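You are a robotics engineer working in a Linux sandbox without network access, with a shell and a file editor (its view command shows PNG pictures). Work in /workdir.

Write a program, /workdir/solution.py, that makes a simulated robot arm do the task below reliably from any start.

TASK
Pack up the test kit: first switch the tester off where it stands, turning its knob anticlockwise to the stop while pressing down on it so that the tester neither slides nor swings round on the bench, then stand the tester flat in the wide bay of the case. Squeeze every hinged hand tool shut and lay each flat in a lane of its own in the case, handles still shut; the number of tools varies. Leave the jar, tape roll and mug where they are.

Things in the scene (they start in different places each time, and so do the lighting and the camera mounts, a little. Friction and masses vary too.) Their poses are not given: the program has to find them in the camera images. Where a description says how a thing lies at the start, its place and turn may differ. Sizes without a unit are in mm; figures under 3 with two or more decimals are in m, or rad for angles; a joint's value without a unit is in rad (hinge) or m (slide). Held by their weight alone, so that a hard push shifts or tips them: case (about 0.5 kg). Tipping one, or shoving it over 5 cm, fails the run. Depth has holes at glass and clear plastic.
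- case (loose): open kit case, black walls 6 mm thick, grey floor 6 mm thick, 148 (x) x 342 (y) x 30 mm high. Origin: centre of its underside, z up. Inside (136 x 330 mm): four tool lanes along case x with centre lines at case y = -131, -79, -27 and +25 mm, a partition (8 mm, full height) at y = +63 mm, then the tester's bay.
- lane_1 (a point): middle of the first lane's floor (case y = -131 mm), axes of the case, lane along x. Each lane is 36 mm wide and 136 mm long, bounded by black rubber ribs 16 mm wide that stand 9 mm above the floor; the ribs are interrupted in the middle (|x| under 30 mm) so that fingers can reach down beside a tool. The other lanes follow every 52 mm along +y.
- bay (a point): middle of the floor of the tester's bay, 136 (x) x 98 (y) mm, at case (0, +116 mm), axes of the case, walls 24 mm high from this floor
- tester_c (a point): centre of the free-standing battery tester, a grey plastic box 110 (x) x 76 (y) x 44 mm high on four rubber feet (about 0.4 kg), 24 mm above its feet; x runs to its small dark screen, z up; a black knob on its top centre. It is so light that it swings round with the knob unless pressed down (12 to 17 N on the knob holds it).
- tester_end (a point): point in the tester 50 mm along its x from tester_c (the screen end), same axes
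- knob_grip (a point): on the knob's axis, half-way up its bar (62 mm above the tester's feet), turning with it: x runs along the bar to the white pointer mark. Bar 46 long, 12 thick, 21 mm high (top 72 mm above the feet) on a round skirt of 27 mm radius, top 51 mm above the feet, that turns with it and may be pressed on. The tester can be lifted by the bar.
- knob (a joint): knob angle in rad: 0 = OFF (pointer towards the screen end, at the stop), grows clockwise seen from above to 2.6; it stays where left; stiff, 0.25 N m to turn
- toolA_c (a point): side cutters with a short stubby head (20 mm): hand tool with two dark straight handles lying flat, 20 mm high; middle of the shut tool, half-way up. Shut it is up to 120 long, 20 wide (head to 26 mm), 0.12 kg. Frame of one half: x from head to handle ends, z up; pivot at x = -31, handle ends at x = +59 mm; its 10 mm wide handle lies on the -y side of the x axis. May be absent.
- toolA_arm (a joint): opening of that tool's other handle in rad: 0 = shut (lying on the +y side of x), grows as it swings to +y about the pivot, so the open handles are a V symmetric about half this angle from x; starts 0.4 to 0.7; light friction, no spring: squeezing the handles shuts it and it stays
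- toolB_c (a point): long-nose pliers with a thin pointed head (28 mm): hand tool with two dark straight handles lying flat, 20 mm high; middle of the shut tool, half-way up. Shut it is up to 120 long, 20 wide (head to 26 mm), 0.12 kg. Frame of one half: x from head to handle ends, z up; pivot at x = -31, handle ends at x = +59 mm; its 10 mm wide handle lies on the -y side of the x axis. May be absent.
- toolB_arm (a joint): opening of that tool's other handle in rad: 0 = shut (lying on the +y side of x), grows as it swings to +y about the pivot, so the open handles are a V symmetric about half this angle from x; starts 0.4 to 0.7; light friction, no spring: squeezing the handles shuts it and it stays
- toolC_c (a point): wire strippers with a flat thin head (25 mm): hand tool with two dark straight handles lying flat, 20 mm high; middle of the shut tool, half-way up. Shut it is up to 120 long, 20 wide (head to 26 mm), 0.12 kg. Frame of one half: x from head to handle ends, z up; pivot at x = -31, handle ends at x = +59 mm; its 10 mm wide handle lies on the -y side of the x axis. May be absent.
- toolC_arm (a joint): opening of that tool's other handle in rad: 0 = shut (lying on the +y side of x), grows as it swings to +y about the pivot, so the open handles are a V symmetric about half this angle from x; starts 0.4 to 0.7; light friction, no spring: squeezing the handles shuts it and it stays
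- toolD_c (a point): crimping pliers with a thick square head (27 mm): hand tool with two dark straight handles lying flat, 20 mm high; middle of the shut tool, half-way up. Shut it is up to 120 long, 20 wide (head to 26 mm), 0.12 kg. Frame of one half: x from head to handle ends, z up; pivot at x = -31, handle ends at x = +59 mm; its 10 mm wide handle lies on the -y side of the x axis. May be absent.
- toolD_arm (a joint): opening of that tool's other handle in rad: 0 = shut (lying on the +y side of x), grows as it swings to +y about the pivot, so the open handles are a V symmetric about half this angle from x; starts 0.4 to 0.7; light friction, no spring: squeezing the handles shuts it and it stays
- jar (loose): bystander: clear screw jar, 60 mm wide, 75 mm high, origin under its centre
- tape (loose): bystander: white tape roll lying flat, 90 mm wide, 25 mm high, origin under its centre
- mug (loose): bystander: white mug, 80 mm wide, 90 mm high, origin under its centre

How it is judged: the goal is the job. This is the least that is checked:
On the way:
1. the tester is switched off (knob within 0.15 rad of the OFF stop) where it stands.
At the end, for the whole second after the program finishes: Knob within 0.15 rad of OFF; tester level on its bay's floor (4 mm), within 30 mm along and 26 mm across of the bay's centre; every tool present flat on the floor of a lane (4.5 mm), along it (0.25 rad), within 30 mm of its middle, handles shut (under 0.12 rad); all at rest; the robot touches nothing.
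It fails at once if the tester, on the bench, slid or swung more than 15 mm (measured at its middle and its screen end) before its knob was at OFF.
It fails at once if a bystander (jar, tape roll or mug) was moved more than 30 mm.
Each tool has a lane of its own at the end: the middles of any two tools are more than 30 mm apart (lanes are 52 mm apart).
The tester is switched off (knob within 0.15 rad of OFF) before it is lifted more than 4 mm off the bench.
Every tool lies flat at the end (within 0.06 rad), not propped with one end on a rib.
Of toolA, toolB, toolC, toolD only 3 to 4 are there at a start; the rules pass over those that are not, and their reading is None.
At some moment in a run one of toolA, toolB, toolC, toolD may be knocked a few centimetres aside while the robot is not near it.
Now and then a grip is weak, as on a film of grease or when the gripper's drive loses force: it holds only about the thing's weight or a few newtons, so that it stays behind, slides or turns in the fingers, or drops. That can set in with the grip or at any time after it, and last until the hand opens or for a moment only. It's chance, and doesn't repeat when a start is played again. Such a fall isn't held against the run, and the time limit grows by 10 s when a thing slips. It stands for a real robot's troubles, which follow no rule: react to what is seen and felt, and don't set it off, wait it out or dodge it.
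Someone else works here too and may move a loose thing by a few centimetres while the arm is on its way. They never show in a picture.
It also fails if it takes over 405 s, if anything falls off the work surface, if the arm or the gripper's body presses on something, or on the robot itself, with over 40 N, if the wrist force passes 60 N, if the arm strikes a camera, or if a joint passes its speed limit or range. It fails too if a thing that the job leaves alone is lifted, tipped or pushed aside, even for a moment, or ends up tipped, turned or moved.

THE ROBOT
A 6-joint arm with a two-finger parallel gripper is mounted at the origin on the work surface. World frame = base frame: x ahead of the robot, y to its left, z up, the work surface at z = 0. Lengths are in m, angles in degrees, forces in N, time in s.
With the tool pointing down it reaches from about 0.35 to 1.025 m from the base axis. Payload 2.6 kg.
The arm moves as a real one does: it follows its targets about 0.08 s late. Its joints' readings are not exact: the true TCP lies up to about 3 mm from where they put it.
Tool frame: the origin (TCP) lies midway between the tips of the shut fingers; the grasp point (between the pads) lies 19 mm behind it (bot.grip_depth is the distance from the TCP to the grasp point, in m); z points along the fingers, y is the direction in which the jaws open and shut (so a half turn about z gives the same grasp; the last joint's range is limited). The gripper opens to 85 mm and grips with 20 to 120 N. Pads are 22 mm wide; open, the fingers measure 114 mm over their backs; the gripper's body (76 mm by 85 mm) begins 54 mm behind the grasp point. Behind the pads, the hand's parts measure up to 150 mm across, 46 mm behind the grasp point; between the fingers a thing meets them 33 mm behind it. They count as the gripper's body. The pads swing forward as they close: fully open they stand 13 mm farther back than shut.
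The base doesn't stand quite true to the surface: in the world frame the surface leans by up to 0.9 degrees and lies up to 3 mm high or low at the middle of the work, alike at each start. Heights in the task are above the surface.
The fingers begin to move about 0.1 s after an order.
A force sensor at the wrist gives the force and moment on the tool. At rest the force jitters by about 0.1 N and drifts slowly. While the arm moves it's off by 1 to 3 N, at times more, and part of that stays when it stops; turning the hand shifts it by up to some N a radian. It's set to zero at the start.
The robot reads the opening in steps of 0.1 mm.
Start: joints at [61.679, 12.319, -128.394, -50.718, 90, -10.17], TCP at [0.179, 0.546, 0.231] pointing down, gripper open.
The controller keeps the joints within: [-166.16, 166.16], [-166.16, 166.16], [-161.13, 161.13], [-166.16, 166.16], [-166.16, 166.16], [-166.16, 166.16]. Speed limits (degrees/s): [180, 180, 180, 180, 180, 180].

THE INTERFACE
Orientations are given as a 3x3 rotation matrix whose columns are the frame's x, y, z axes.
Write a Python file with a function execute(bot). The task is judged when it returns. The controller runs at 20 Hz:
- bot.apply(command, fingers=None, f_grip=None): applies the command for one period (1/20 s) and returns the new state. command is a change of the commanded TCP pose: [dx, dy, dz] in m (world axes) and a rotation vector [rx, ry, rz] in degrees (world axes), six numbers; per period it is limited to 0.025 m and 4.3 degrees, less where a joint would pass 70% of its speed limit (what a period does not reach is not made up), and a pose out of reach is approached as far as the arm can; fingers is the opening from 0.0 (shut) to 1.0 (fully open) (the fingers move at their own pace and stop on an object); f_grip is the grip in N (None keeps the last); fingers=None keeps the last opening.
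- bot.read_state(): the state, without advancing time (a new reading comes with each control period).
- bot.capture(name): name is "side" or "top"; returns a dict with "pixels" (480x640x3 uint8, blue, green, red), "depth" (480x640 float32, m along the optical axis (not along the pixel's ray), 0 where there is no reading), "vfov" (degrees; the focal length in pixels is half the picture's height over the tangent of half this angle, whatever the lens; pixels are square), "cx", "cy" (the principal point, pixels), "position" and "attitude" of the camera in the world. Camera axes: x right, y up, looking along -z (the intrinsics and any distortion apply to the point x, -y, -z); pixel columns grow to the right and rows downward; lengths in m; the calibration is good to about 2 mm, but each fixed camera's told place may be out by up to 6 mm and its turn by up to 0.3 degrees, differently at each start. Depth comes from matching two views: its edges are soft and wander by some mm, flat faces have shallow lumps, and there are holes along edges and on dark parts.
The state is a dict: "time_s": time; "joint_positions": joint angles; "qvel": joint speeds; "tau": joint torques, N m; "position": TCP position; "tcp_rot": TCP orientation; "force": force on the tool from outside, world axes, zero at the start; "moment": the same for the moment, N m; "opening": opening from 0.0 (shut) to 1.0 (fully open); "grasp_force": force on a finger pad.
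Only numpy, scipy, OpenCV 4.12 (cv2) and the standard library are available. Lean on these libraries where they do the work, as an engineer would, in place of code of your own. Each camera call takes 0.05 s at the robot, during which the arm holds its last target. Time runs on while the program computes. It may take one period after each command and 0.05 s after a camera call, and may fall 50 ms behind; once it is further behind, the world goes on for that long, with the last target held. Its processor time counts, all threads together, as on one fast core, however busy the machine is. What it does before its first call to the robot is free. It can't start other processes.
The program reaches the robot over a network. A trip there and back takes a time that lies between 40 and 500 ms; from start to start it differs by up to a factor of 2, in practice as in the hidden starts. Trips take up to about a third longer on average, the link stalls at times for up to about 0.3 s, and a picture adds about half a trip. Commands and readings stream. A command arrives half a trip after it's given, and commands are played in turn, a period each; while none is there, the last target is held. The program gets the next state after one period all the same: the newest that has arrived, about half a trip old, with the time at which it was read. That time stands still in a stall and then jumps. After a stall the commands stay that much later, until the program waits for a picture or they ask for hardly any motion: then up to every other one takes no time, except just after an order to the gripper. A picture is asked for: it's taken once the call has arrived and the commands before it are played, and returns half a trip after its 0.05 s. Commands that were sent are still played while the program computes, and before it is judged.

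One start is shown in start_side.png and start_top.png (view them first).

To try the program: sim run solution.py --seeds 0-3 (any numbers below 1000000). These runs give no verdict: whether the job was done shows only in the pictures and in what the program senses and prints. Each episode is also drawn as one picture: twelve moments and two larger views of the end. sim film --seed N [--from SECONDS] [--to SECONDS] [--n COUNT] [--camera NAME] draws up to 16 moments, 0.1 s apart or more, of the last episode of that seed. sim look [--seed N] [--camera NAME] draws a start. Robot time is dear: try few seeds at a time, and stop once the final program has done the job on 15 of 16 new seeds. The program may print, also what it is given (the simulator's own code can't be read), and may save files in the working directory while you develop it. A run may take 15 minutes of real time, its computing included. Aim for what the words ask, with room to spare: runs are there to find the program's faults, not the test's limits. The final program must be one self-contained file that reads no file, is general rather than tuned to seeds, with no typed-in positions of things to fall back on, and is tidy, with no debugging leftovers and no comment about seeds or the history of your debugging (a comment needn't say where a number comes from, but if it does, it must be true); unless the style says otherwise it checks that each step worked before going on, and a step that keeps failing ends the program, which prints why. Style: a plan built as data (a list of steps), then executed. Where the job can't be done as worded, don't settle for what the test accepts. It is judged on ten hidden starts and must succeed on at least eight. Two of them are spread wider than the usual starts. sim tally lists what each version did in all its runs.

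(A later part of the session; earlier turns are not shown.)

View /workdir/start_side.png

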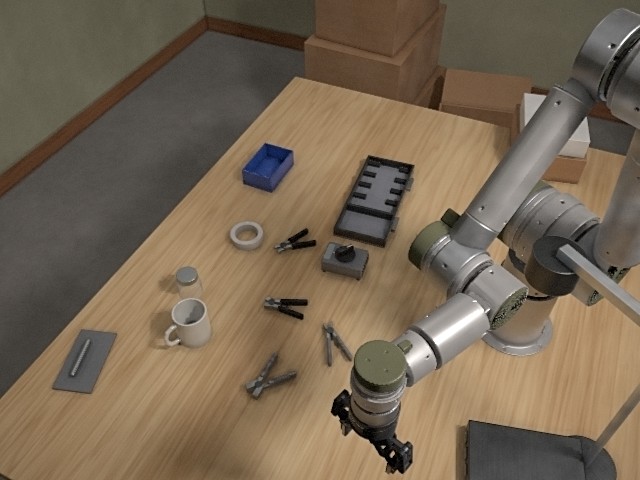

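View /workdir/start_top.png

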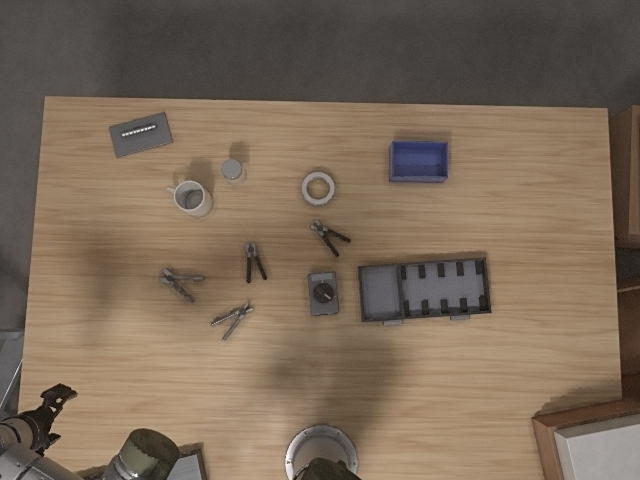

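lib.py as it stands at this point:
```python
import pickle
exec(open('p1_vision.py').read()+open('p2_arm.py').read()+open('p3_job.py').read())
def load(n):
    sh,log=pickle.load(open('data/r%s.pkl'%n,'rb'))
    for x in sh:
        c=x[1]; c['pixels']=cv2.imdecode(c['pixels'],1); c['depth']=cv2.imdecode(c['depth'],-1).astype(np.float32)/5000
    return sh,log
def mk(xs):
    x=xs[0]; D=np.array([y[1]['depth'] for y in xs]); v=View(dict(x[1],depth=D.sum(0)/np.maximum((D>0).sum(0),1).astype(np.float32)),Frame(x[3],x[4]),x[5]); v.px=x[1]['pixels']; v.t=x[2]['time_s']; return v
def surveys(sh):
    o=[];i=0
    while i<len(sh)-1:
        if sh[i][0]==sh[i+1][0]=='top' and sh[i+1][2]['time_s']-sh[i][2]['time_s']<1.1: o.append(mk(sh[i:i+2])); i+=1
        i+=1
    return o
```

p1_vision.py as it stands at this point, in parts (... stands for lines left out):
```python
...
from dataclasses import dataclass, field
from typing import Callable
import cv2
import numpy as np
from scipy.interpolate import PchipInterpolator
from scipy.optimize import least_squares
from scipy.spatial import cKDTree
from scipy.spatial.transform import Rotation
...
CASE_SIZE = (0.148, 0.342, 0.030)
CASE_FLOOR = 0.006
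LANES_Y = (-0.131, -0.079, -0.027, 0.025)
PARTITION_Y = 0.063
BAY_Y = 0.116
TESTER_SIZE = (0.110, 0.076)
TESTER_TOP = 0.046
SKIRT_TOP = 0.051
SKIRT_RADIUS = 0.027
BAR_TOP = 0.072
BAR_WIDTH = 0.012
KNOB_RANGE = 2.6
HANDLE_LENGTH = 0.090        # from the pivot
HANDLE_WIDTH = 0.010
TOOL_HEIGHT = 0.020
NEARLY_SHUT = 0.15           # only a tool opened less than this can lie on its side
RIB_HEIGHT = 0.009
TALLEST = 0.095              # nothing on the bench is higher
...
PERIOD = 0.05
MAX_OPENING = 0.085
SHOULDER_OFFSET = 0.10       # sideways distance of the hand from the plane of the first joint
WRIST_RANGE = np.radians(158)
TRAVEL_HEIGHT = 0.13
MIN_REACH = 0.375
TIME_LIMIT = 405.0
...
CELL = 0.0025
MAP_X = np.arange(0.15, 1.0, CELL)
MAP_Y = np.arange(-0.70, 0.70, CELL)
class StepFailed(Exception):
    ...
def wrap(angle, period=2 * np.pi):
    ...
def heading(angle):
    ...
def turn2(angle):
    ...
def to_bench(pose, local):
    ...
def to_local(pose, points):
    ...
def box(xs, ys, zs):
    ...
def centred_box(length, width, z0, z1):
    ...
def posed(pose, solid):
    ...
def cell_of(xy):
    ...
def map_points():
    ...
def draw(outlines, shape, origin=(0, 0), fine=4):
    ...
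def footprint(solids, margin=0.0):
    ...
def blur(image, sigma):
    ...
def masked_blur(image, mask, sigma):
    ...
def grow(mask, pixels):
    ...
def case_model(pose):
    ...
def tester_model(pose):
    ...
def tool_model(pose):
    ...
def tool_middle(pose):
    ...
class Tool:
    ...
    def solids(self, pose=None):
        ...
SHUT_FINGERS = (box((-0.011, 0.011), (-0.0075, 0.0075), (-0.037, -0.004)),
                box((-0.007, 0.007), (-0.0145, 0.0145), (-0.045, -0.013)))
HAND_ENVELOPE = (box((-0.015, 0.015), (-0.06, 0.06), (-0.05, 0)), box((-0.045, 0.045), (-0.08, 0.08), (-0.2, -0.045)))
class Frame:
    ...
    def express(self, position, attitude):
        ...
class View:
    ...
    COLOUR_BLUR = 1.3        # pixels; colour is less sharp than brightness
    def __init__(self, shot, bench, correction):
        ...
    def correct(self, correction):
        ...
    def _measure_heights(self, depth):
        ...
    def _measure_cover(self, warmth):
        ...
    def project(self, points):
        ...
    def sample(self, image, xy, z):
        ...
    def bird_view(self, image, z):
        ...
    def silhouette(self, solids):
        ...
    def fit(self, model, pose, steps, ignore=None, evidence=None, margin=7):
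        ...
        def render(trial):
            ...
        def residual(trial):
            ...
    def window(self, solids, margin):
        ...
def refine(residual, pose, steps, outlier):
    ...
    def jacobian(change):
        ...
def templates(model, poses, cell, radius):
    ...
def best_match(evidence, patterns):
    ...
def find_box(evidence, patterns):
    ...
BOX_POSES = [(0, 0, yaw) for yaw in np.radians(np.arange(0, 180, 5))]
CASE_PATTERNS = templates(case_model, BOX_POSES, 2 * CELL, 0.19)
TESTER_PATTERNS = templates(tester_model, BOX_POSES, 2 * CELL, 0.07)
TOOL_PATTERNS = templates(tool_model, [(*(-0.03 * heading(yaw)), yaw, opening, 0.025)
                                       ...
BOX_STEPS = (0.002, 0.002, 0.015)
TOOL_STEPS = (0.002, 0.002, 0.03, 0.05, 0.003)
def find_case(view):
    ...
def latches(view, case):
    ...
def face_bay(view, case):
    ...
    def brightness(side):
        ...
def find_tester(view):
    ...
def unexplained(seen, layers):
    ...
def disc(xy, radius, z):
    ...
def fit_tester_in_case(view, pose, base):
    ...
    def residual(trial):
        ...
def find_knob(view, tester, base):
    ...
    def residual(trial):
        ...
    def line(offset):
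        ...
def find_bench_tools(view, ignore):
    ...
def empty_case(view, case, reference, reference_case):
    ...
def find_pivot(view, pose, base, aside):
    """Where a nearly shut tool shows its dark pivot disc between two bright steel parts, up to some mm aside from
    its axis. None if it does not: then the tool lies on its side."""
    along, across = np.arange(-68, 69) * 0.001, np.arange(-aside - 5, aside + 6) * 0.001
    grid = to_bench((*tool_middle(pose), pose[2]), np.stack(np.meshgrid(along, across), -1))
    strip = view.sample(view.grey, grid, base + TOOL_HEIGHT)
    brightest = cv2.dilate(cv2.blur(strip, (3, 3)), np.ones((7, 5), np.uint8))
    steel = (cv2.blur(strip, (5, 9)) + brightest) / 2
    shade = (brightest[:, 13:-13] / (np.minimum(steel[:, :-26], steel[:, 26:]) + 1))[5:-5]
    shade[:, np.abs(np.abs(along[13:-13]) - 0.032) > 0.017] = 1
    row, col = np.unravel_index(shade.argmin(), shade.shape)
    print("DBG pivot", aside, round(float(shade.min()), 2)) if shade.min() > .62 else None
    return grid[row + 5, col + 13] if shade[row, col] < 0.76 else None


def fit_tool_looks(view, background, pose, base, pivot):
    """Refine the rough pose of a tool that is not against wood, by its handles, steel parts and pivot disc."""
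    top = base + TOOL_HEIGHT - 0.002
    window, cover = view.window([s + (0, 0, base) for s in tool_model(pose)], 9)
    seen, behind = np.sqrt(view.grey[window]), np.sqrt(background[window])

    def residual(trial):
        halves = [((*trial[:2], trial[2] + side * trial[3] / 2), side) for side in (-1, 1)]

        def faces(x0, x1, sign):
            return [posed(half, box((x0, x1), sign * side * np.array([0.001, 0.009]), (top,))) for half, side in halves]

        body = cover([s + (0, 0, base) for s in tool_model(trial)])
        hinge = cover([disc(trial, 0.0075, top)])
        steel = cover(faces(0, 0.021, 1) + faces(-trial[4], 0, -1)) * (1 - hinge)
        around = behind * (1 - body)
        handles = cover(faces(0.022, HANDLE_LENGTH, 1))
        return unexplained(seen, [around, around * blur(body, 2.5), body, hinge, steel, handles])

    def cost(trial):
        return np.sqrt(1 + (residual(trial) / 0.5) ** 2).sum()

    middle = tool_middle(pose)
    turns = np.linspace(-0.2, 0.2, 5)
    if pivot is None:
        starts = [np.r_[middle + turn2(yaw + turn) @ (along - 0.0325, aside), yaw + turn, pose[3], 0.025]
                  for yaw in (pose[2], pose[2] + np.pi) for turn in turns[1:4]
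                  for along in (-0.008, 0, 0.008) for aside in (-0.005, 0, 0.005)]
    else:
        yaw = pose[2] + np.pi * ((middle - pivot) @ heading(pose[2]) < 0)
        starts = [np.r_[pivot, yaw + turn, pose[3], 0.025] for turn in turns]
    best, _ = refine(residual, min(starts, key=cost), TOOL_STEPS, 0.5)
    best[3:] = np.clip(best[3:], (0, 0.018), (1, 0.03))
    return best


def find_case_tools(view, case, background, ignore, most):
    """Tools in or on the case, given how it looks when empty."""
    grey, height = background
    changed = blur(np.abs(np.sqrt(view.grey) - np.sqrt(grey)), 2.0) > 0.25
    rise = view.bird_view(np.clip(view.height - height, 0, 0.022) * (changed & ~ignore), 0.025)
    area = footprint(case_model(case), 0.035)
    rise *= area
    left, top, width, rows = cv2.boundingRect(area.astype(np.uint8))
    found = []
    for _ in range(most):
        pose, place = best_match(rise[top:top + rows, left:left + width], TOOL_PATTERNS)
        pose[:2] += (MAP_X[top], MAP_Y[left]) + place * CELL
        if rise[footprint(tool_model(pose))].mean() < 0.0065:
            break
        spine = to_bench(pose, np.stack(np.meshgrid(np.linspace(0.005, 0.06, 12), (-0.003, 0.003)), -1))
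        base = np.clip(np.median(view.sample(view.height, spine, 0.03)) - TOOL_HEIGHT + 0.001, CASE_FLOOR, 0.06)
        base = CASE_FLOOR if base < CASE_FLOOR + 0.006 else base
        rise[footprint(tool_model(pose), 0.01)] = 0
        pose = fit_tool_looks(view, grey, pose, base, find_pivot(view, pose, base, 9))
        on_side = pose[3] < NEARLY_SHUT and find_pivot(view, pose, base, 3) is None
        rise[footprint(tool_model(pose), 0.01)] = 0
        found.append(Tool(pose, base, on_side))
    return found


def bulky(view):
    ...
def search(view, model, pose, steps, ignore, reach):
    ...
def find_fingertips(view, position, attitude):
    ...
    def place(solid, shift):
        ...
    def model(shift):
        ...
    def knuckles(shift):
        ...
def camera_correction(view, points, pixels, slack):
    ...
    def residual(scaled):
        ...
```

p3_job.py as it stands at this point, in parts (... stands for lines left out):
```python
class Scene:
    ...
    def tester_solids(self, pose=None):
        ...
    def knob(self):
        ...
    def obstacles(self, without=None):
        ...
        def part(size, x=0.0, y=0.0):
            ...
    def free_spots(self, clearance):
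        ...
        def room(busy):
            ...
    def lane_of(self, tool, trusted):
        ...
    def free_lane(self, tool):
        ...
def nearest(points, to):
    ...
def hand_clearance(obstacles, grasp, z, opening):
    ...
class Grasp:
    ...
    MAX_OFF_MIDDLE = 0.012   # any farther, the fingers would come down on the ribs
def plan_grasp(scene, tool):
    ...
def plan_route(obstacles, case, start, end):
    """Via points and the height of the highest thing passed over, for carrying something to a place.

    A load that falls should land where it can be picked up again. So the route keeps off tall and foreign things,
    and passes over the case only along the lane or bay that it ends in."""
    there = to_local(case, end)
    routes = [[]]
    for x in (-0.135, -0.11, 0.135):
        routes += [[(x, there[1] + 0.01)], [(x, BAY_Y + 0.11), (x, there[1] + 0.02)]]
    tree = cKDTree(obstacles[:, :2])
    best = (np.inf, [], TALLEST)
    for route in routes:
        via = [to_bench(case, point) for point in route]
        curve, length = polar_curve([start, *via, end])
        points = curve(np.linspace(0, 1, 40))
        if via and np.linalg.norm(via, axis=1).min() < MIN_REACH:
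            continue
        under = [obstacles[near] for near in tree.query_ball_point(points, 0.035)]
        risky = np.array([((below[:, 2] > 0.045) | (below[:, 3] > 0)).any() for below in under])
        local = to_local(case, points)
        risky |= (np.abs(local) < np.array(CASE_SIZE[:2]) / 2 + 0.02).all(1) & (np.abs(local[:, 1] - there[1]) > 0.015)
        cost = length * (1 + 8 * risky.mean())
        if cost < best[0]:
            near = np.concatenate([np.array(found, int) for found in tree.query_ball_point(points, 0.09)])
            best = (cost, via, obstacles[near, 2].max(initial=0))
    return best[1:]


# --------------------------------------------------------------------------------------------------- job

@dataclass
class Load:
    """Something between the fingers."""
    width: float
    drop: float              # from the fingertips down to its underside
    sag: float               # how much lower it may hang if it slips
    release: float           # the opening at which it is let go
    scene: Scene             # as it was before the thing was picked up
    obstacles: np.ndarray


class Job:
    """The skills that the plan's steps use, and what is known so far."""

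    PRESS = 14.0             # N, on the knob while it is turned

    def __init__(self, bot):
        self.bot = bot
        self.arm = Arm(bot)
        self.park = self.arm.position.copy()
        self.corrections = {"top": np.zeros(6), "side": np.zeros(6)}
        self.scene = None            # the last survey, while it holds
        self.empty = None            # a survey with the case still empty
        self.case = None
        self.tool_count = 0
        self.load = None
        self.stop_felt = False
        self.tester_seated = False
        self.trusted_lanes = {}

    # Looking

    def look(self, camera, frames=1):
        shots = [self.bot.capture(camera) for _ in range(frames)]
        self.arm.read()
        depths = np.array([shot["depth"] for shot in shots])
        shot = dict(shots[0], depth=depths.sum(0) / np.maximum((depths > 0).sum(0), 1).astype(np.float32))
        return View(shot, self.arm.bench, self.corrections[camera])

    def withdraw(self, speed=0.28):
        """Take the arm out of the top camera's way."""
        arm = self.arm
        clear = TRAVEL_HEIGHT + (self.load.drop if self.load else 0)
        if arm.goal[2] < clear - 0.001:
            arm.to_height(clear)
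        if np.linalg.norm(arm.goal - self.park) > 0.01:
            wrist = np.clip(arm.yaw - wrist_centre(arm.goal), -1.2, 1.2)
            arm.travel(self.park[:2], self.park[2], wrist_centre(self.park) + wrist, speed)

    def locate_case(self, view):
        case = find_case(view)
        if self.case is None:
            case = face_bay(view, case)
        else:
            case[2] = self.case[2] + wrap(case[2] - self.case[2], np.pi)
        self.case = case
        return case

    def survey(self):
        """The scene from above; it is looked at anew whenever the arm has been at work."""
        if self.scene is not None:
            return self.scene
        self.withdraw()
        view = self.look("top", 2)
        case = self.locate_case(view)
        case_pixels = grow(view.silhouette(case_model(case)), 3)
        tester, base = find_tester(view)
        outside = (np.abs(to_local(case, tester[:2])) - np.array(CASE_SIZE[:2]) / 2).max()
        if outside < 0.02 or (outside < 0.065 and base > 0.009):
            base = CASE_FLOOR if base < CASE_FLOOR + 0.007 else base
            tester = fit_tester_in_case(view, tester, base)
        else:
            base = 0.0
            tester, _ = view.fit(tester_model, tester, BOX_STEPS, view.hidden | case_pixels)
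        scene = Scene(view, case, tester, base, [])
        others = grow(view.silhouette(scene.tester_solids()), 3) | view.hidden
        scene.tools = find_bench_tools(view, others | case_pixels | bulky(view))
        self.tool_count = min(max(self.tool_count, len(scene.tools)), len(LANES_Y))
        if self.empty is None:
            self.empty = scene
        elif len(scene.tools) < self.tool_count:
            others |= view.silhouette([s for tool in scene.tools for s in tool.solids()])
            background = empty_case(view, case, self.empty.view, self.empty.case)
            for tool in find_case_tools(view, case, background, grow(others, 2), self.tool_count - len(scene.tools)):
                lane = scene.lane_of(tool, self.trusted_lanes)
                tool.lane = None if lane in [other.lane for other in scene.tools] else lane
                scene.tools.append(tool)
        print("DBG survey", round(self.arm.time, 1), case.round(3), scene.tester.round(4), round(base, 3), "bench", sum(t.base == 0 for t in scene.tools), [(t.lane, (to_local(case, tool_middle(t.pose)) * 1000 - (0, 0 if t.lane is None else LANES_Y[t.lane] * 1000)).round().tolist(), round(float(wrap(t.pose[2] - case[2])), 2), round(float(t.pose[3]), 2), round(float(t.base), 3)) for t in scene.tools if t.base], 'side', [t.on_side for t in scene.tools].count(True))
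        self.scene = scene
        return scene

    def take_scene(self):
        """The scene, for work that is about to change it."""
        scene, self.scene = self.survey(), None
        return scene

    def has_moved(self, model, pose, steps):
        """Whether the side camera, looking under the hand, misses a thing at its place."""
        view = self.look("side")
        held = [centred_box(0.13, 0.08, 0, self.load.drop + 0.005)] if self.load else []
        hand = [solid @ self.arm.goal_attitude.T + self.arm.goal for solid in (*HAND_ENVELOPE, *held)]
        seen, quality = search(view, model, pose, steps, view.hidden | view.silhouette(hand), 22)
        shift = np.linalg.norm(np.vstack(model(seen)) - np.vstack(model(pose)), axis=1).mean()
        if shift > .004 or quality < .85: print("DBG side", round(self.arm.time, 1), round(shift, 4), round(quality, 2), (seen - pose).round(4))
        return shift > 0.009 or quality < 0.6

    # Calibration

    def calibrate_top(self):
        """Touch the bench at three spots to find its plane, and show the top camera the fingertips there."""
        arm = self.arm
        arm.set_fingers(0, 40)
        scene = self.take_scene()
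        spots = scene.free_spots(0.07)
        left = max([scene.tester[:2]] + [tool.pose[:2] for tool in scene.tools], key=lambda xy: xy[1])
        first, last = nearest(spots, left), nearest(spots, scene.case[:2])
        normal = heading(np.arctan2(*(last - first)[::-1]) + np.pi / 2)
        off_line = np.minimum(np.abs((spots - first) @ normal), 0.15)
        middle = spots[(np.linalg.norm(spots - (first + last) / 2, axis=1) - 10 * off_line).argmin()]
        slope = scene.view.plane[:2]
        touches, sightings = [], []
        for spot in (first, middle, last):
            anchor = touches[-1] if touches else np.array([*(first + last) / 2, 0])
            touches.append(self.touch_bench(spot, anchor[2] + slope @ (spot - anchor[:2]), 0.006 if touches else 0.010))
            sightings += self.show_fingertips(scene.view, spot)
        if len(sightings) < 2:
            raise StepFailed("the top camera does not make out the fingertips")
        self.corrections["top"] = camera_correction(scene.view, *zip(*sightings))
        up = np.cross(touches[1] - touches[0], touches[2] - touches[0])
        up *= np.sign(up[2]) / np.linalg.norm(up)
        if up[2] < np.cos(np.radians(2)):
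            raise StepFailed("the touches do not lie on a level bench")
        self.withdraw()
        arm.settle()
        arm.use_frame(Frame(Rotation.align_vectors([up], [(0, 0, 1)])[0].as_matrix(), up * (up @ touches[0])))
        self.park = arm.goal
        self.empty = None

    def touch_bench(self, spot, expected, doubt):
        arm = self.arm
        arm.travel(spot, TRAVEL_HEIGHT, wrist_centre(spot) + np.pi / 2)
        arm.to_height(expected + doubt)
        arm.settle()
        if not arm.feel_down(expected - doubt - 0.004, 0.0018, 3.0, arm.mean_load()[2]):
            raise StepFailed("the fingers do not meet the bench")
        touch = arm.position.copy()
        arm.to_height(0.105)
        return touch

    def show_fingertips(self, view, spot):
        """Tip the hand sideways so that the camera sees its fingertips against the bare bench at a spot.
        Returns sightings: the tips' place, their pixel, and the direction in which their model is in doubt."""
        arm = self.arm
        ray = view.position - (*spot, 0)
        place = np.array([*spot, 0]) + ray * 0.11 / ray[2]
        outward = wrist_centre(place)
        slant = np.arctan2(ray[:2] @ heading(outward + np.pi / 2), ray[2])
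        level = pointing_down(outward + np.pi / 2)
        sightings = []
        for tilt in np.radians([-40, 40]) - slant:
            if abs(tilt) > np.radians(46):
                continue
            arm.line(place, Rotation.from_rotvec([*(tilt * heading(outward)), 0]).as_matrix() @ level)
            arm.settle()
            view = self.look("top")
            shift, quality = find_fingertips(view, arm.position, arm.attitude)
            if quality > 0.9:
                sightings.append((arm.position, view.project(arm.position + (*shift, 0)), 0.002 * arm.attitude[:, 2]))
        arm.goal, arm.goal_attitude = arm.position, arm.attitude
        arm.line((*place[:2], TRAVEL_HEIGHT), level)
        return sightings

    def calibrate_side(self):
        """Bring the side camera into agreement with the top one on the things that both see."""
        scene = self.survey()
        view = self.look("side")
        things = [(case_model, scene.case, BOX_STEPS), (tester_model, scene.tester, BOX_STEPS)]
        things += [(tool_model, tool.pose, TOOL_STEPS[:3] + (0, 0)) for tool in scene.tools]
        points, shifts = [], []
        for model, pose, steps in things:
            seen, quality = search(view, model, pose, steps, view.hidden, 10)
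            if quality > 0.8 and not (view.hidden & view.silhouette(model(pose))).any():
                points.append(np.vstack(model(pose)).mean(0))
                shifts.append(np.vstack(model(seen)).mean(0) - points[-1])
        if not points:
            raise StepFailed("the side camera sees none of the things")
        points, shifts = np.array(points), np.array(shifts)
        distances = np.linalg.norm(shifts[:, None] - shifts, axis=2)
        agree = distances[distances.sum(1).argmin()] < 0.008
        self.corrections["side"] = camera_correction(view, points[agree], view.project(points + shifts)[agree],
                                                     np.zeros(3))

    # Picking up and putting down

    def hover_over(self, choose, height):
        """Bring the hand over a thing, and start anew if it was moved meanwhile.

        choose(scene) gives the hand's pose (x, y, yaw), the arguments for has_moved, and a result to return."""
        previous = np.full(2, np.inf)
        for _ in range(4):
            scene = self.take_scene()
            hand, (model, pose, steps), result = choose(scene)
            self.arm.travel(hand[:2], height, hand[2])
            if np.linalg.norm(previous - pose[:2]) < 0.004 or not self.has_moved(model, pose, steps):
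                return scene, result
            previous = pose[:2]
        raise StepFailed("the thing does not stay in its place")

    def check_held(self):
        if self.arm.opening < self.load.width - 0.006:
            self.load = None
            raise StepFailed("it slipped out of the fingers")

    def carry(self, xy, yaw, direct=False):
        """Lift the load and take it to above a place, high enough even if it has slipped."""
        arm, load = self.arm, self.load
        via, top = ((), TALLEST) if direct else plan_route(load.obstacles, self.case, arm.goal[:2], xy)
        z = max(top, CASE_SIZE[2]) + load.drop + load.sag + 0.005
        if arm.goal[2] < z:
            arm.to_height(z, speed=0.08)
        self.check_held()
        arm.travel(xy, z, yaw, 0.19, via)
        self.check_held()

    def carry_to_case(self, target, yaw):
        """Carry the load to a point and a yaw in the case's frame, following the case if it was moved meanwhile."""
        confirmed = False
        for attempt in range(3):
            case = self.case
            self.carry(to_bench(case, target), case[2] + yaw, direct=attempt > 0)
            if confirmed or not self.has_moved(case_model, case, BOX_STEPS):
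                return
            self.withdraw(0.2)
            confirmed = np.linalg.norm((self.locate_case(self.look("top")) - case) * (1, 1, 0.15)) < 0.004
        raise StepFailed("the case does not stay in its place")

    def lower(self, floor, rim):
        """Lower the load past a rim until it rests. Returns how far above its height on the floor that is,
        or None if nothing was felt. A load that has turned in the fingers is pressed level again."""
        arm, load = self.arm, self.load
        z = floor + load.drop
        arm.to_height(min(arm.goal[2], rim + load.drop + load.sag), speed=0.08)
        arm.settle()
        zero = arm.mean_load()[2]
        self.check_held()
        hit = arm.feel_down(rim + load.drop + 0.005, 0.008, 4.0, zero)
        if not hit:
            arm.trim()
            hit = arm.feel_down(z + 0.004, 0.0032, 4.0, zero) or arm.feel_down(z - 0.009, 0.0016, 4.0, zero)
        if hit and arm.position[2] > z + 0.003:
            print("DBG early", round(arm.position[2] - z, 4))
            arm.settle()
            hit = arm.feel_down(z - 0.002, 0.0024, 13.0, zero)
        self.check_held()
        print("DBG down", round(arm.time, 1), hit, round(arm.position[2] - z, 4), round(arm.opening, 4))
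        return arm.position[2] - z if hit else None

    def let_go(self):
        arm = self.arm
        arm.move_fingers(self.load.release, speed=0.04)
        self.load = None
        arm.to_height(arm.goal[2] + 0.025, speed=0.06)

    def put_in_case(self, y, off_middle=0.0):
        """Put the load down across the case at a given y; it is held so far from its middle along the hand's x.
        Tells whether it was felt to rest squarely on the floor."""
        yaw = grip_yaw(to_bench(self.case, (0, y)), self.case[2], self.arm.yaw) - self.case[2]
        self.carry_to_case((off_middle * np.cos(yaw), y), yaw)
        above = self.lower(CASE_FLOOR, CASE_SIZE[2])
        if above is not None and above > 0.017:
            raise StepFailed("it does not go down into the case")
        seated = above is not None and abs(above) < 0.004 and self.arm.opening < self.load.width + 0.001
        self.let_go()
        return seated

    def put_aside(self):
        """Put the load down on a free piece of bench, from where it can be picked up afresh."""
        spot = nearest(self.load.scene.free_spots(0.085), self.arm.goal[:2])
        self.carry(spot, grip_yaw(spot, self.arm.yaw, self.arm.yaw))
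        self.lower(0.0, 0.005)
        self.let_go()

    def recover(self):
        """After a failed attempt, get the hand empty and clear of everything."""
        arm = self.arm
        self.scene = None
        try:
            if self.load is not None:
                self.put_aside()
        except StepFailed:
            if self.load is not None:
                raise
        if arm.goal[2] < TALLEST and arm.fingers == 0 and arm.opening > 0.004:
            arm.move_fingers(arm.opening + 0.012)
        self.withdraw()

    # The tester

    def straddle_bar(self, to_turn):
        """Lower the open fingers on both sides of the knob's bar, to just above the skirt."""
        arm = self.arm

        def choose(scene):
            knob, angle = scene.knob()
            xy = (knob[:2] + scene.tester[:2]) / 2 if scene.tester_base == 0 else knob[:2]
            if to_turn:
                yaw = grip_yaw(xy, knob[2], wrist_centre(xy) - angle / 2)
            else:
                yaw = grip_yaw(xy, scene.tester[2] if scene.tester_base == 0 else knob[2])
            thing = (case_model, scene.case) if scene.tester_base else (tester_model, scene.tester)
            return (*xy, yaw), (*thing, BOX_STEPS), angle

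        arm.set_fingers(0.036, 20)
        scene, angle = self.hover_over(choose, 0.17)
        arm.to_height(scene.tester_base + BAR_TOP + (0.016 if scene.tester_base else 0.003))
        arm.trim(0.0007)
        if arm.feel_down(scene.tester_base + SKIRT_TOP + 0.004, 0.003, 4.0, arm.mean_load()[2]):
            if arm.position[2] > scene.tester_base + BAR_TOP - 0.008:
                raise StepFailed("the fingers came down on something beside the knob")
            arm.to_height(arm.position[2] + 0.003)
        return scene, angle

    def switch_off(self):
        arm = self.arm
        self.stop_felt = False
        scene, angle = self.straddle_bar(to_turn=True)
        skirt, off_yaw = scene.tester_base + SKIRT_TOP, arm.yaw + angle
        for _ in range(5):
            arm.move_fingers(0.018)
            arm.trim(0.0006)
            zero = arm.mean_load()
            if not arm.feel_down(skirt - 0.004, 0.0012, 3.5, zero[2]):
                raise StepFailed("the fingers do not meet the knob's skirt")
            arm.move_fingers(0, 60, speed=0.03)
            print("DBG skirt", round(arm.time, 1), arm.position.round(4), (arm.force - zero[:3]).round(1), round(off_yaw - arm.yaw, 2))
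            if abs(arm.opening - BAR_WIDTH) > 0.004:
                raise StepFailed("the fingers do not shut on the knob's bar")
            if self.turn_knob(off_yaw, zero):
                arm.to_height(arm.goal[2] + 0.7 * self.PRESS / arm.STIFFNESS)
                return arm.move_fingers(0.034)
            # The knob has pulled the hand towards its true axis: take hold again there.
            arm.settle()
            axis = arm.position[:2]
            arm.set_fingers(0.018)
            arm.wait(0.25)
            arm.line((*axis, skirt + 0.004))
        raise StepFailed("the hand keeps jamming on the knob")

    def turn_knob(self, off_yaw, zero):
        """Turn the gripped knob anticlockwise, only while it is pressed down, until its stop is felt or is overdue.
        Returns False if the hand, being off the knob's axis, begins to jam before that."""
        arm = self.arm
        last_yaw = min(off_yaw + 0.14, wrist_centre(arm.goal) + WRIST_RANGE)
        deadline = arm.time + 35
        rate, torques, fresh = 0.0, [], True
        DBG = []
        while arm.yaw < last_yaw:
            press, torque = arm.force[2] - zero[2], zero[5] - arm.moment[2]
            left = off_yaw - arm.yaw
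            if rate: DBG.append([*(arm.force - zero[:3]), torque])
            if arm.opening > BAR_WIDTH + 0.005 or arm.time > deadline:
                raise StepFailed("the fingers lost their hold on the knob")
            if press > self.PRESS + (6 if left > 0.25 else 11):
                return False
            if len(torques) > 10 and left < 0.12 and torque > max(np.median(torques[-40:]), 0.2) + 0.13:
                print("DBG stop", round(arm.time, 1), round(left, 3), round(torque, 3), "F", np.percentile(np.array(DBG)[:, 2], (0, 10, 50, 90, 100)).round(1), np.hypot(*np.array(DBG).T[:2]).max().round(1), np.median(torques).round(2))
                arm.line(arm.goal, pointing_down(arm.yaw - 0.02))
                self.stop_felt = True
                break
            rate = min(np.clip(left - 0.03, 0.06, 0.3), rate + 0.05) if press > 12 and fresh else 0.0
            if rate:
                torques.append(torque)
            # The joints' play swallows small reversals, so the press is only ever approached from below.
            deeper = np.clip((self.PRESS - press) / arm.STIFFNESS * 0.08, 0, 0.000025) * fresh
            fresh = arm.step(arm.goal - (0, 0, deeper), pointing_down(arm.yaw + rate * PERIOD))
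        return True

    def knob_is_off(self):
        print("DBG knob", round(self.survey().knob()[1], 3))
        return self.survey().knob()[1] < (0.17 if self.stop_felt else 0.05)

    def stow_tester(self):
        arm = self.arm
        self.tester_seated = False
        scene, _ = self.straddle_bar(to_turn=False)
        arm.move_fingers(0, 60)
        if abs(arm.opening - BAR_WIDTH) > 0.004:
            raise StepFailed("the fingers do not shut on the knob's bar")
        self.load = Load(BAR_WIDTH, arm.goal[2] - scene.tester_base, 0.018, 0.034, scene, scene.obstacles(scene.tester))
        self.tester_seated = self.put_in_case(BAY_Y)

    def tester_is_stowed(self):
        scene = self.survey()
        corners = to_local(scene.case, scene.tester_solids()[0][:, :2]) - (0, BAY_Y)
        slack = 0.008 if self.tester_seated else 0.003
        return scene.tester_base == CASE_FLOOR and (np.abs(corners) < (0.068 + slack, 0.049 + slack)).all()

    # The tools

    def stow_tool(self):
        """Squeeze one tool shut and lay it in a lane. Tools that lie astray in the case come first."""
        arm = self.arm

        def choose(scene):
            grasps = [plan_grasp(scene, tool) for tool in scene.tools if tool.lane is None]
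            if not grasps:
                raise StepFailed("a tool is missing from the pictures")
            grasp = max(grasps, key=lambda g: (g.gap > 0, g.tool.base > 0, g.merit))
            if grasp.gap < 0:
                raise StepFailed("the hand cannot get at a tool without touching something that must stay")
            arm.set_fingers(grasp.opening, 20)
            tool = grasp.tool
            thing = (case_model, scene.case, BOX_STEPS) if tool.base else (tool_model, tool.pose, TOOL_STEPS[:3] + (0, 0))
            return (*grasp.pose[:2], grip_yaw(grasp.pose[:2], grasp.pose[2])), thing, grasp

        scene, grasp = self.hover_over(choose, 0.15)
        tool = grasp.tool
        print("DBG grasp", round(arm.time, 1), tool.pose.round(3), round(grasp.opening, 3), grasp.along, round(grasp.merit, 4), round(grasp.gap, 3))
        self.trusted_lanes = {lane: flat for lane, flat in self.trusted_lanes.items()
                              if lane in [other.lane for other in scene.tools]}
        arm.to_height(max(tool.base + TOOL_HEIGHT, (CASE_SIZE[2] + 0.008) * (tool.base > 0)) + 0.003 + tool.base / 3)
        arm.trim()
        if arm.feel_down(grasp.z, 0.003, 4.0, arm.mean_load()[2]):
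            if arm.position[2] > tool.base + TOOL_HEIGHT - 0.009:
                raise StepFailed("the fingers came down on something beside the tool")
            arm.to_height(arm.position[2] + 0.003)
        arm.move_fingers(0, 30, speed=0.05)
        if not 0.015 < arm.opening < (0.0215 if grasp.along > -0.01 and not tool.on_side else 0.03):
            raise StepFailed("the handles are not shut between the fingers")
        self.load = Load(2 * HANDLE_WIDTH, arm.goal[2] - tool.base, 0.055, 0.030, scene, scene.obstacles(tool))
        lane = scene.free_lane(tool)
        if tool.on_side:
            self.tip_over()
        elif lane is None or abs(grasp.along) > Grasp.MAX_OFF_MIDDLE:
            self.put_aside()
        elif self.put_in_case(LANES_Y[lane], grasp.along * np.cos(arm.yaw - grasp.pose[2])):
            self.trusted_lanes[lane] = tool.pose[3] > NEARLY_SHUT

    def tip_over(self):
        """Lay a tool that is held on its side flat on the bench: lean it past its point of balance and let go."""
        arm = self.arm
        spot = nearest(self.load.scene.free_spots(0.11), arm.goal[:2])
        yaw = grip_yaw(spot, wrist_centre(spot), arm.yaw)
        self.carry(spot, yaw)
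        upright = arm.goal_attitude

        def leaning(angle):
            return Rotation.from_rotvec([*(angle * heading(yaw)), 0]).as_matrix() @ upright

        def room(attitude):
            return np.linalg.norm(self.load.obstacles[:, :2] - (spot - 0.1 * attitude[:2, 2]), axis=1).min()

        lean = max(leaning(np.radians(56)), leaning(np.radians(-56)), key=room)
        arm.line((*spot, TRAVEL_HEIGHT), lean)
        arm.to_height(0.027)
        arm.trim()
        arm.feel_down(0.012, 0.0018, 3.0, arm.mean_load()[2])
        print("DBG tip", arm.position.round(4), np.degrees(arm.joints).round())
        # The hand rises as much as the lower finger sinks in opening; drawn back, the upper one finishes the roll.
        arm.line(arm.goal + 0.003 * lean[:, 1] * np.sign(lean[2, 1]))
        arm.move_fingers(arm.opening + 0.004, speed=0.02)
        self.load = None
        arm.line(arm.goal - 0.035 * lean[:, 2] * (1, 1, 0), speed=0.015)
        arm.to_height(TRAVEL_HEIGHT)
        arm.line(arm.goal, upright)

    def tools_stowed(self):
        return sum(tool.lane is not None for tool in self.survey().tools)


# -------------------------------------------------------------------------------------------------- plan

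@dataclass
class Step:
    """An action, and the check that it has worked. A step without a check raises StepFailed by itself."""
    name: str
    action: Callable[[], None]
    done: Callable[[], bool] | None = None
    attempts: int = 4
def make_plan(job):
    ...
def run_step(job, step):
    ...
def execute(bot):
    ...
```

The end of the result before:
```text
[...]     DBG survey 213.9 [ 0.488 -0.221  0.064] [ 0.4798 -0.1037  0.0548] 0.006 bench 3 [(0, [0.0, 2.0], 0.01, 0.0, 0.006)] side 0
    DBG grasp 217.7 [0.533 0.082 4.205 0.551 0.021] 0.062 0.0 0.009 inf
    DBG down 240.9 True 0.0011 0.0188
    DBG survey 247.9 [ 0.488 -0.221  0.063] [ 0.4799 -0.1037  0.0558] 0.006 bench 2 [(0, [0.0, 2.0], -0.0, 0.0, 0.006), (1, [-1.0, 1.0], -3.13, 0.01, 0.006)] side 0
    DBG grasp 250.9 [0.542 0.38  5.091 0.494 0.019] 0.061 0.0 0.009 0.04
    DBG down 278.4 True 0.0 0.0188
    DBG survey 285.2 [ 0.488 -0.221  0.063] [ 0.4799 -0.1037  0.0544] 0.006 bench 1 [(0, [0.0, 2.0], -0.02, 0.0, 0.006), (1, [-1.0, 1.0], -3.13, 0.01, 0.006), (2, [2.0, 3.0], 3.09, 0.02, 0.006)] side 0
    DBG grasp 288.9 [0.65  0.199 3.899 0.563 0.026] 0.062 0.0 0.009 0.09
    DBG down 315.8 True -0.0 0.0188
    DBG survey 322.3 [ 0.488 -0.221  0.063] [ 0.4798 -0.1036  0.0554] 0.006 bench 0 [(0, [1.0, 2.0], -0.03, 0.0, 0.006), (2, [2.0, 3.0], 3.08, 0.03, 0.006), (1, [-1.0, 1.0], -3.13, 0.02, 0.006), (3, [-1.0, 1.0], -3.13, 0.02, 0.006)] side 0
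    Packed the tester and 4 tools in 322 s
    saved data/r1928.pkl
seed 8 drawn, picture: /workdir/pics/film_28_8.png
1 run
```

```bash
cd /workdir; python3 - <<'E'
from lib import *
sh,_=load(3971); V=surveys(sh); Z=[]
for t,x,y in [(126.7,.588,.334),(226.7,.46,-.34),(243.3,.46,-.34),(258.7,.46,-.34),(290,.63,-.35)]:
    v=min(V,key=lambda v:abs(v.t-t)); u,w=v.project(np.array([x,y,.01])).astype(int); s=np.s_[w-45:w+45,u-45:u+45]
    Z.append(np.vstack([cv2.resize(np.clip((v.px[s]/255)**.7*300,0,255).astype(np.uint8),(380,380),interpolation=cv2.INTER_CUBIC),cv2.resize(cv2.applyColorMap(np.clip(v.height[s]/.04*255,0,255).astype(np.uint8),cv2.COLORMAP_TURBO),(380,380))]))
cv2.imwrite('b.png',np.hstack(Z))
E
```

View /workdir/b.png

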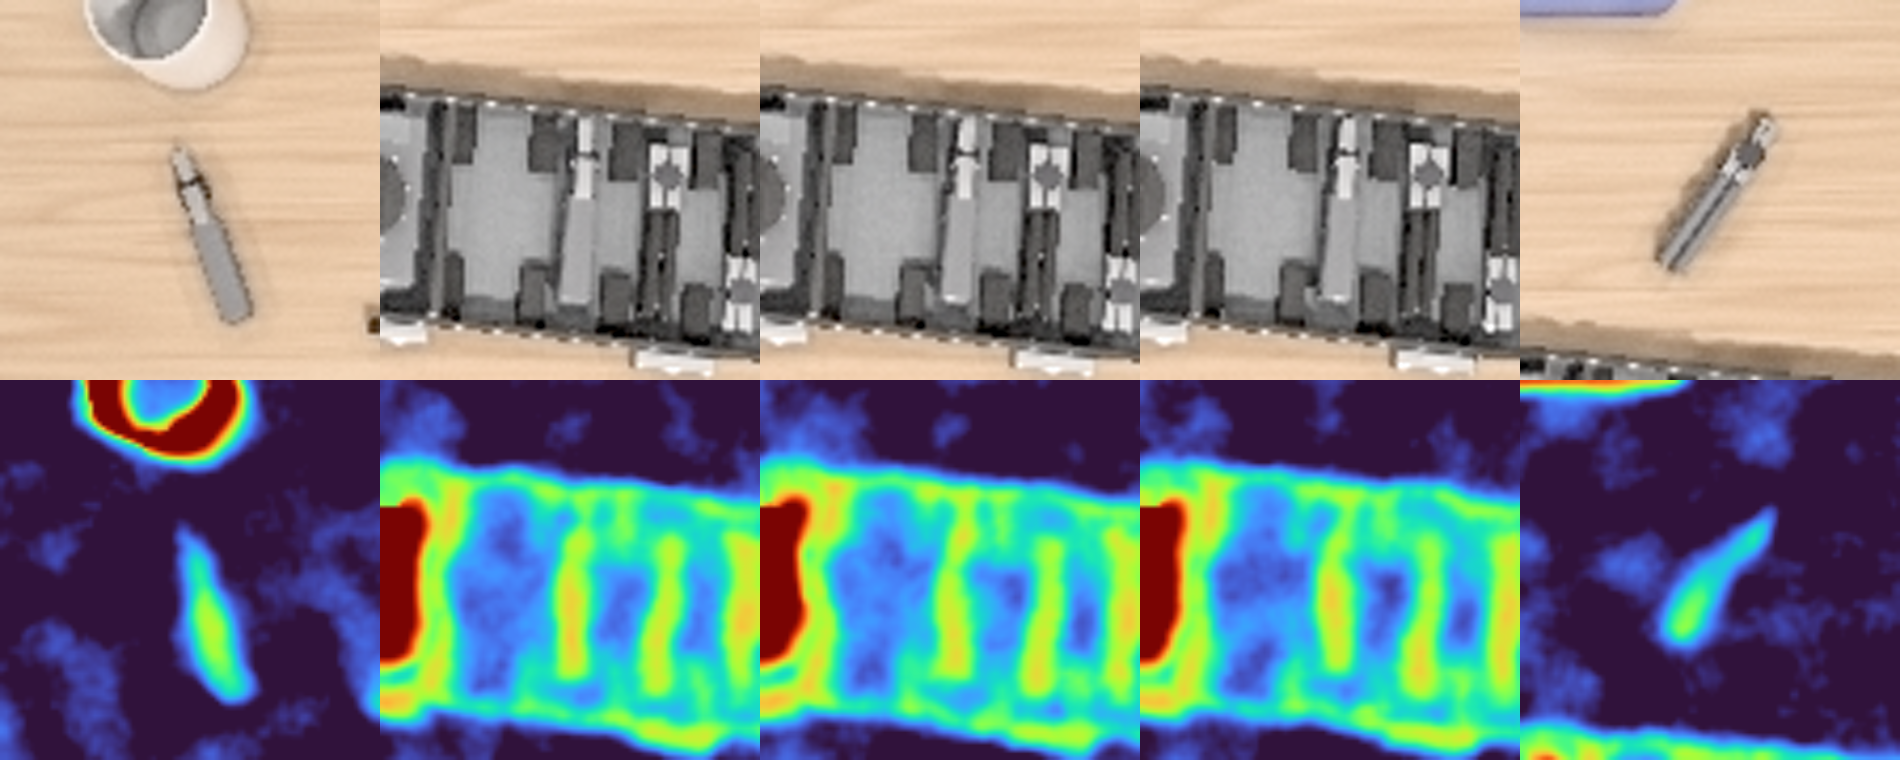

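```bash
cd /workdir; cat > t10.py <<'E'
from lib import *
import lib
S=[]
rolled={'8817':lambda t,tl,c:(190<t<195 and tl.base==0 and tl.pose[3]<.15) or (t>220 and tl.base>0 and abs(to_local(c,tool_middle(tl.pose))[1]+.079)<.02),
 '2360':lambda t,tl,c:t<220 and tl.base==0,'1928b':lambda t,tl,c:tl.base==0,'1928':lambda t,tl,c:t<160 and tl.base==0,
 '3971':lambda t,tl,c:t<280 and (tl.base==0 or to_local(c,tool_middle(tl.pose))[1]>-.05)}
lib.print=lambda *a:None
calls=[]; fp=lib.find_pivot
for n in '8817 2360 1928b 1928 3971 2969 3266 7963 8361 5225'.split():
  sh,_=load(n); V=surveys(sh); ref=V[1]; rc=face_bay(ref,find_case(ref))
  for v in V[4:]:
    case=find_case(v); case[2]=rc[2]+wrap(case[2]-rc[2],np.pi); te,b=find_tester(v)
    ts=v.silhouette([s+(0,0,.006) for s in tester_model(te)])
    B=find_bench_tools(v,grow(v.silhouette(case_model(case))|ts,3)|bulky(v)|v.hidden)
    T=find_case_tools(v,case,empty_case(v,case,ref,rc),grow(ts,5),4)
    for tl in B+T:
        if tl.pose[3]<.15:
            r=rolled.get(n,lambda *a:False)(v.t,tl,case); p=tl.pose.copy()
            if r and tl.base and n=='3971': p[:2]+=turn2(case[2])@(0,-.025-to_local(case,tool_middle(p))[1])
            grid=to_bench((*tool_middle(p),p[2]),np.stack(np.meshgrid(np.arange(-68,69)*.001,np.arange(-9,10)*.001),-1))
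            S.append((r,n,v.sample(v.grey,grid,tl.base+.02)))
pickle.dump(S,open('data/strips.pkl','wb'))
E
OPENBLAS_NUM_THREADS=1 python3 t10.py; python3 - <<'E'
import pickle,cv2,numpy as np
S=pickle.load(open('data/strips.pkl','rb')); print(sum(s[0] for s in S),len(S))
al=np.arange(-68,69)
for pre in(1,3):
 for k in((7,5),(5,7),(5,9),(7,7),(7,9),(3,9),(3,11),(5,11)):
  for d in (13,15):
   o=[]
   for r,n,st in S:
    br=cv2.dilate(cv2.blur(st,(pre,pre)),np.ones(k,np.uint8)); steel=(cv2.blur(st,(5,9))+cv2.dilate(cv2.blur(st,(3,3)),np.ones((7,5),np.uint8)))/2
    sh=(br[:,d:-d]/(np.minimum(steel[:,:-2*d],steel[:,2*d:])+1))[5:-5]; sh[:,abs(abs(al[d:-d])-32)>17]=1; o.append(sh.min())
   o=np.array(o); R=np.array([s[0] for s in S]); print(pre,k,d,np.sort(o[R])[:3].round(2),np.sort(o[~R])[-3:].round(2))
E
```

```text
19 107
1 (7, 5) 13 [0.71 0.72 0.74] [0.63 0.66 0.67]
1 (7, 5) 15 [0.72 0.72 0.73] [0.64 0.65 0.66]
1 (5, 7) 13 [0.77 0.79 0.83] [0.63 0.65 0.67]
1 (5, 7) 15 [0.79 0.79 0.86] [0.63 0.65 0.67]
1 (5, 9) 13 [0.8  0.81 0.86] [0.64 0.66 0.67]
1 (5, 9) 15 [0.79 0.83 0.86] [0.63 0.65 0.67]
1 (7, 7) 13 [0.82 0.86 0.86] [0.65 0.66 0.67]
1 (7, 7) 15 [0.82 0.86 0.88] [0.64 0.65 0.67]
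1 (7, 9) 13 [0.86 0.86 0.87] [0.65 0.67 0.67]
1 (7, 9) 15 [0.86 0.88 0.88] [0.65 0.66 0.67]
1 (3, 9) 13 [0.58 0.73 0.78] [0.63 0.66 0.67]
1 (3, 9) 15 [0.51 0.72 0.78] [0.62 0.65 0.67]
1 (3, 11) 13 [0.6  0.78 0.84] [0.64 0.66 0.67]
1 (3, 11) 15 [0.53 0.75 0.83] [0.64 0.65 0.67]
1 (5, 11) 13 [0.81 0.84 0.86] [0.66 0.66 0.67]
1 (5, 11) 15 [0.79 0.86 0.86] [0.65 0.66 0.67]
3 (7, 5) 13 [0.71 0.72 0.72] [0.63 0.66 0.67]
3 (7, 5) 15 [0.71 0.71 0.72] [0.63 0.65 0.66]
3 (5, 7) 13 [0.79 0.81 0.82] [0.63 0.65 0.67]
3 (5, 7) 15 [0.79 0.8  0.82] [0.63 0.65 0.66]
3 (5, 9) 13 [0.8  0.81 0.83] [0.64 0.66 0.67]
3 (5, 9) 15 [0.79 0.82 0.82] [0.64 0.65 0.66]
3 (7, 7) 13 [0.81 0.83 0.84] [0.64 0.66 0.67]
3 (7, 7) 15 [0.81 0.83 0.84] [0.64 0.65 0.66]
3 (7, 9) 13 [0.83 0.85 0.86] [0.65 0.67 0.67]
3 (7, 9) 15 [0.83 0.84 0.88] [0.65 0.66 0.66]
3 (3, 9) 13 [0.6  0.73 0.79] [0.63 0.65 0.67]
3 (3, 9) 15 [0.54 0.71 0.79] [0.62 0.65 0.66]
3 (3, 11) 13 [0.62 0.76 0.81] [0.65 0.65 0.67]
3 (3, 11) 15 [0.56 0.73 0.82] [0.64 0.65 0.66]
3 (5, 11) 13 [0.81 0.82 0.83] [0.66 0.66 0.67]
3 (5, 11) 15 [0.79 0.83 0.84] [0.65 0.65 0.66]
```

```bash
cd /workdir; python3 - <<'E'
def rep(a,b):
    global s
    assert a in s,a
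    s=s.replace(a,b)
s=open('p1_vision.py').read()
rep('''    brightest = cv2.dilate(cv2.blur(strip, (3, 3)), np.ones((7, 5), np.uint8))
    steel = (cv2.blur(strip, (5, 9)) + brightest) / 2
    shade = (brightest[:, 13:-13] / (np.minimum(steel[:, :-26], steel[:, 26:]) + 1))[5:-5]
    shade[:, np.abs(np.abs(along[13:-13]) - 0.032) > 0.017] = 1''','''    spot = cv2.dilate(strip, np.ones((7, 9), np.uint8))
    steel = (cv2.blur(strip, (5, 9)) + cv2.dilate(cv2.blur(strip, (3, 3)), np.ones((7, 5), np.uint8))) / 2
    shade = (spot[:, 14:-14] / (np.minimum(steel[:, :-28], steel[:, 28:]) + 1))[5:-5]
    shade[:, np.abs(np.abs(along[14:-14]) - 0.032) > 0.017] = 1''')
rep("col + 13] if shade[row, col] < 0.76","col + 14] if shade[row, col] < 0.77")
rep("shade.min() > .62","shade.min() > .68")
rep("find_pivot(view, pose, base, 9)","find_pivot(view, pose, base, 7)")
rep('''    best[3:] = np.clip(best[3:], (0, 0.018), (1, 0.03))
    return best''','''    best[3:] = np.clip(best[3:], (0, 0.018), (1, 0.03))
    strayed = abs(to_local(pose, tool_middle(best))[1]) > (0.006 if pivot is None else 0.009)
    return pose if strayed else best''')
open('p1_vision.py','w').write(s)
s=open('p3_job.py').read()
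a=s.index("        self.tool_count = min(max("); b=s.index('        print("DBG survey"')
s=s[:a]+'''        count = len(scene.tools)
        if self.empty is None:
            self.empty = scene
        else:
            others |= view.silhouette([s for tool in scene.tools for s in tool.solids()])
            background = empty_case(view, case, self.empty.view, self.empty.case)
            for tool in find_case_tools(view, case, background, grow(others, 2), len(LANES_Y) - count):
                lane = scene.lane_of(tool, self.trusted_lanes)
                tool.lane = None if lane in [other.lane for other in scene.tools] else lane
                count += tool.lane is not None
                scene.tools.append(tool)
        self.tool_count = max(self.tool_count, count)
'''+s[b:]
rep("arm.move_fingers(0.018)","arm.move_fingers(0.0155)")
rep("skirt - 0.004, 0.0012, 3.5","skirt - 0.004, 0.0011, 4.0")
rep("if grasp.gap < 0:","if grasp.gap < -0.002:")
rep("attempts: int = 4","attempts: int = 6")
open('p3_job.py','w').write(s)
E
cat > t11.py <<'E'
from lib import *
import lib,glob
D=[]
for n in '8817 2360 1928 3971 2969 3266 7963'.split():
    _,log=load(n); D+=[(np.hypot(*s['position'][:2]),s['position'][2],s['joint_positions'][2],s['joint_positions'][3]) for g,f,s in log if s['tcp_rot'][2,2]<-.9995]
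D=np.array(D); print(D[D[:,2].argmin()], D[D[:,3].argmin()])
def j3(p,r,z): return -np.degrees(np.arccos(np.clip(((np.sqrt(r*r-.1015**2)-p[0])**2+(z-p[1])**2-p[2])/p[3],-1,1)))
o=least_squares(lambda p:j3(p,D[::20,0],D[::20,1])-D[::20,2],[.24,0,.5,.5]); print(o.x,o.fun.std())
for z in(0,.05,.1,.15,.2): print(z,[round(float(j3(o.x,r,z)),1) for r in(.35,.37,.38,.39,.40,.42)])
rng=np.random.default_rng(0); lib.print=lambda *a:None; bad=0;N=0;E=[]
for f in sorted(glob.glob('data/g*')):
    g=pickle.load(open(f,'rb'))
    v=View(g['top'][0],Frame(),np.zeros(6)); pl=v.plane
    n=np.array([-pl[0],-pl[1],1]); B=Frame(Rotation.align_vectors([n],[[0,0,1]])[0].as_matrix(),np.array([.55,0,0]));B.origin-=B.rotation@[.55,0,0]
    v=View(g['top'][0],B,np.zeros(6)); case=find_case(v); te,_=v.fit(tester_model,find_tester(v)[0],BOX_STEPS)
    fixed=grow(v.silhouette(case_model(case)+tester_model(te)),3)|v.hidden
    T=find_bench_tools(v,fixed|bulky(v)); c0=v.cover.copy(); g0=v.grey.copy()
    for k in range(5):
        i=rng.integers(len(T)); m=grow(v.silhouette(T[i].solids()),4); rest=c0*~m; solid=(rest>.6)
        for _ in range(300):
            d=rng.uniform(-.12,.12,2); p=T[i].pose.copy(); p[:2]+=d; sil=v.silhouette(tool_model(p))
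            if not (sil&solid).any() and (grow(sil,2)&solid).any() and p[0]>.3: break
        else: continue
        px=v.project(np.r_[p[:2],.01])-v.project(np.r_[T[i].pose[:2],.01]); W=lambda im:cv2.warpAffine(im.astype(np.float32),np.float32([[1,0,px[0]],[0,1,px[1]]]),(640,480))
        v.cover=np.clip(rest+W(c0*m),0,1); v.grey=np.where(W(c0*m)>.4,W(g0),g0)
        R=find_bench_tools(v,fixed|bulky(v)); want=[t.pose for j,t in enumerate(T) if j!=i]+[p]; N+=1
        e=[min([np.linalg.norm(tool_middle(r.pose)-tool_middle(w))+.03*abs(wrap(r.pose[2]-w[2])) for r in R]+[1]) for w in want]
        E.append(max(e))
        if len(R)!=len(T) or max(e)>.005: bad+=1; print(f,len(R),len(T),np.round(e,3),p[:2].round(2))
    v.cover=c0
print(bad,N,np.median(E))
E
OPENBLAS_NUM_THREADS=1 python3 t11.py
```

```text
[ 4.05495476e-01  1.24364007e-01 -1.59000898e+02 -9.01695273e+01] [ 4.32073957e-01  8.32648510e-03 -1.53120427e+02 -1.18338419e+02]
[0.21268114 0.0877329  0.36346618 0.35174263] 0.21445305249935595
0 [-165.7, -162.4, -160.8, -159.2, -157.7, -154.6]
0.05 [-170.7, -166.2, -164.2, -162.4, -160.6, -157.1]
0.1 [-172.1, -167.1, -165.0, -163.0, -161.2, -157.7]
0.15 [-168.5, -164.6, -162.8, -161.1, -159.4, -156.1]
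0.2 [-162.7, -159.9, -158.5, -157.1, -155.7, -152.8]
data/g00_888.pkl 4 4 [0.    0.    0.    0.005] [0.79 0.05]
data/g02_1517.pkl 3 4 [0.    0.    0.    0.267] [0.69 0.36]
data/g03_1514.pkl 3 3 [0.    0.    0.006] [0.69 0.34]
data/g04_1515.pkl 4 4 [0.    0.007 0.    0.002] [0.44 0.28]
data/g04_1515.pkl 4 4 [0.    0.    0.    0.026] [0.46 0.38]
data/g05_1509.pkl 3 4 [0.141 0.    0.    0.004] [0.51 0.28]
data/g07_2712.pkl 3 4 [0.    0.    0.    0.176] [ 0.55 -0.01]
data/g08_2721.pkl 4 4 [0.    0.    0.    0.008] [0.71 0.07]
data/g09_2718.pkl 4 4 [0.    0.    0.    0.021] [0.49 0.3 ]
data/g09_2718.pkl 2 4 [0.272 0.    0.    0.231] [0.42 0.17]
data/g10_3848.pkl 3 4 [0.    0.    0.112 0.001] [0.51 0.22]
data/g10_3848.pkl 3 4 [0.    0.    0.112 0.001] [0.5  0.22]
data/g10_3848.pkl 4 4 [0.    0.    0.006 0.002] [0.64 0.19]
data/g11_3915.pkl 3 3 [0.011 0.    0.004] [0.45 0.1 ]
14 60 0.0022304515127646997
```

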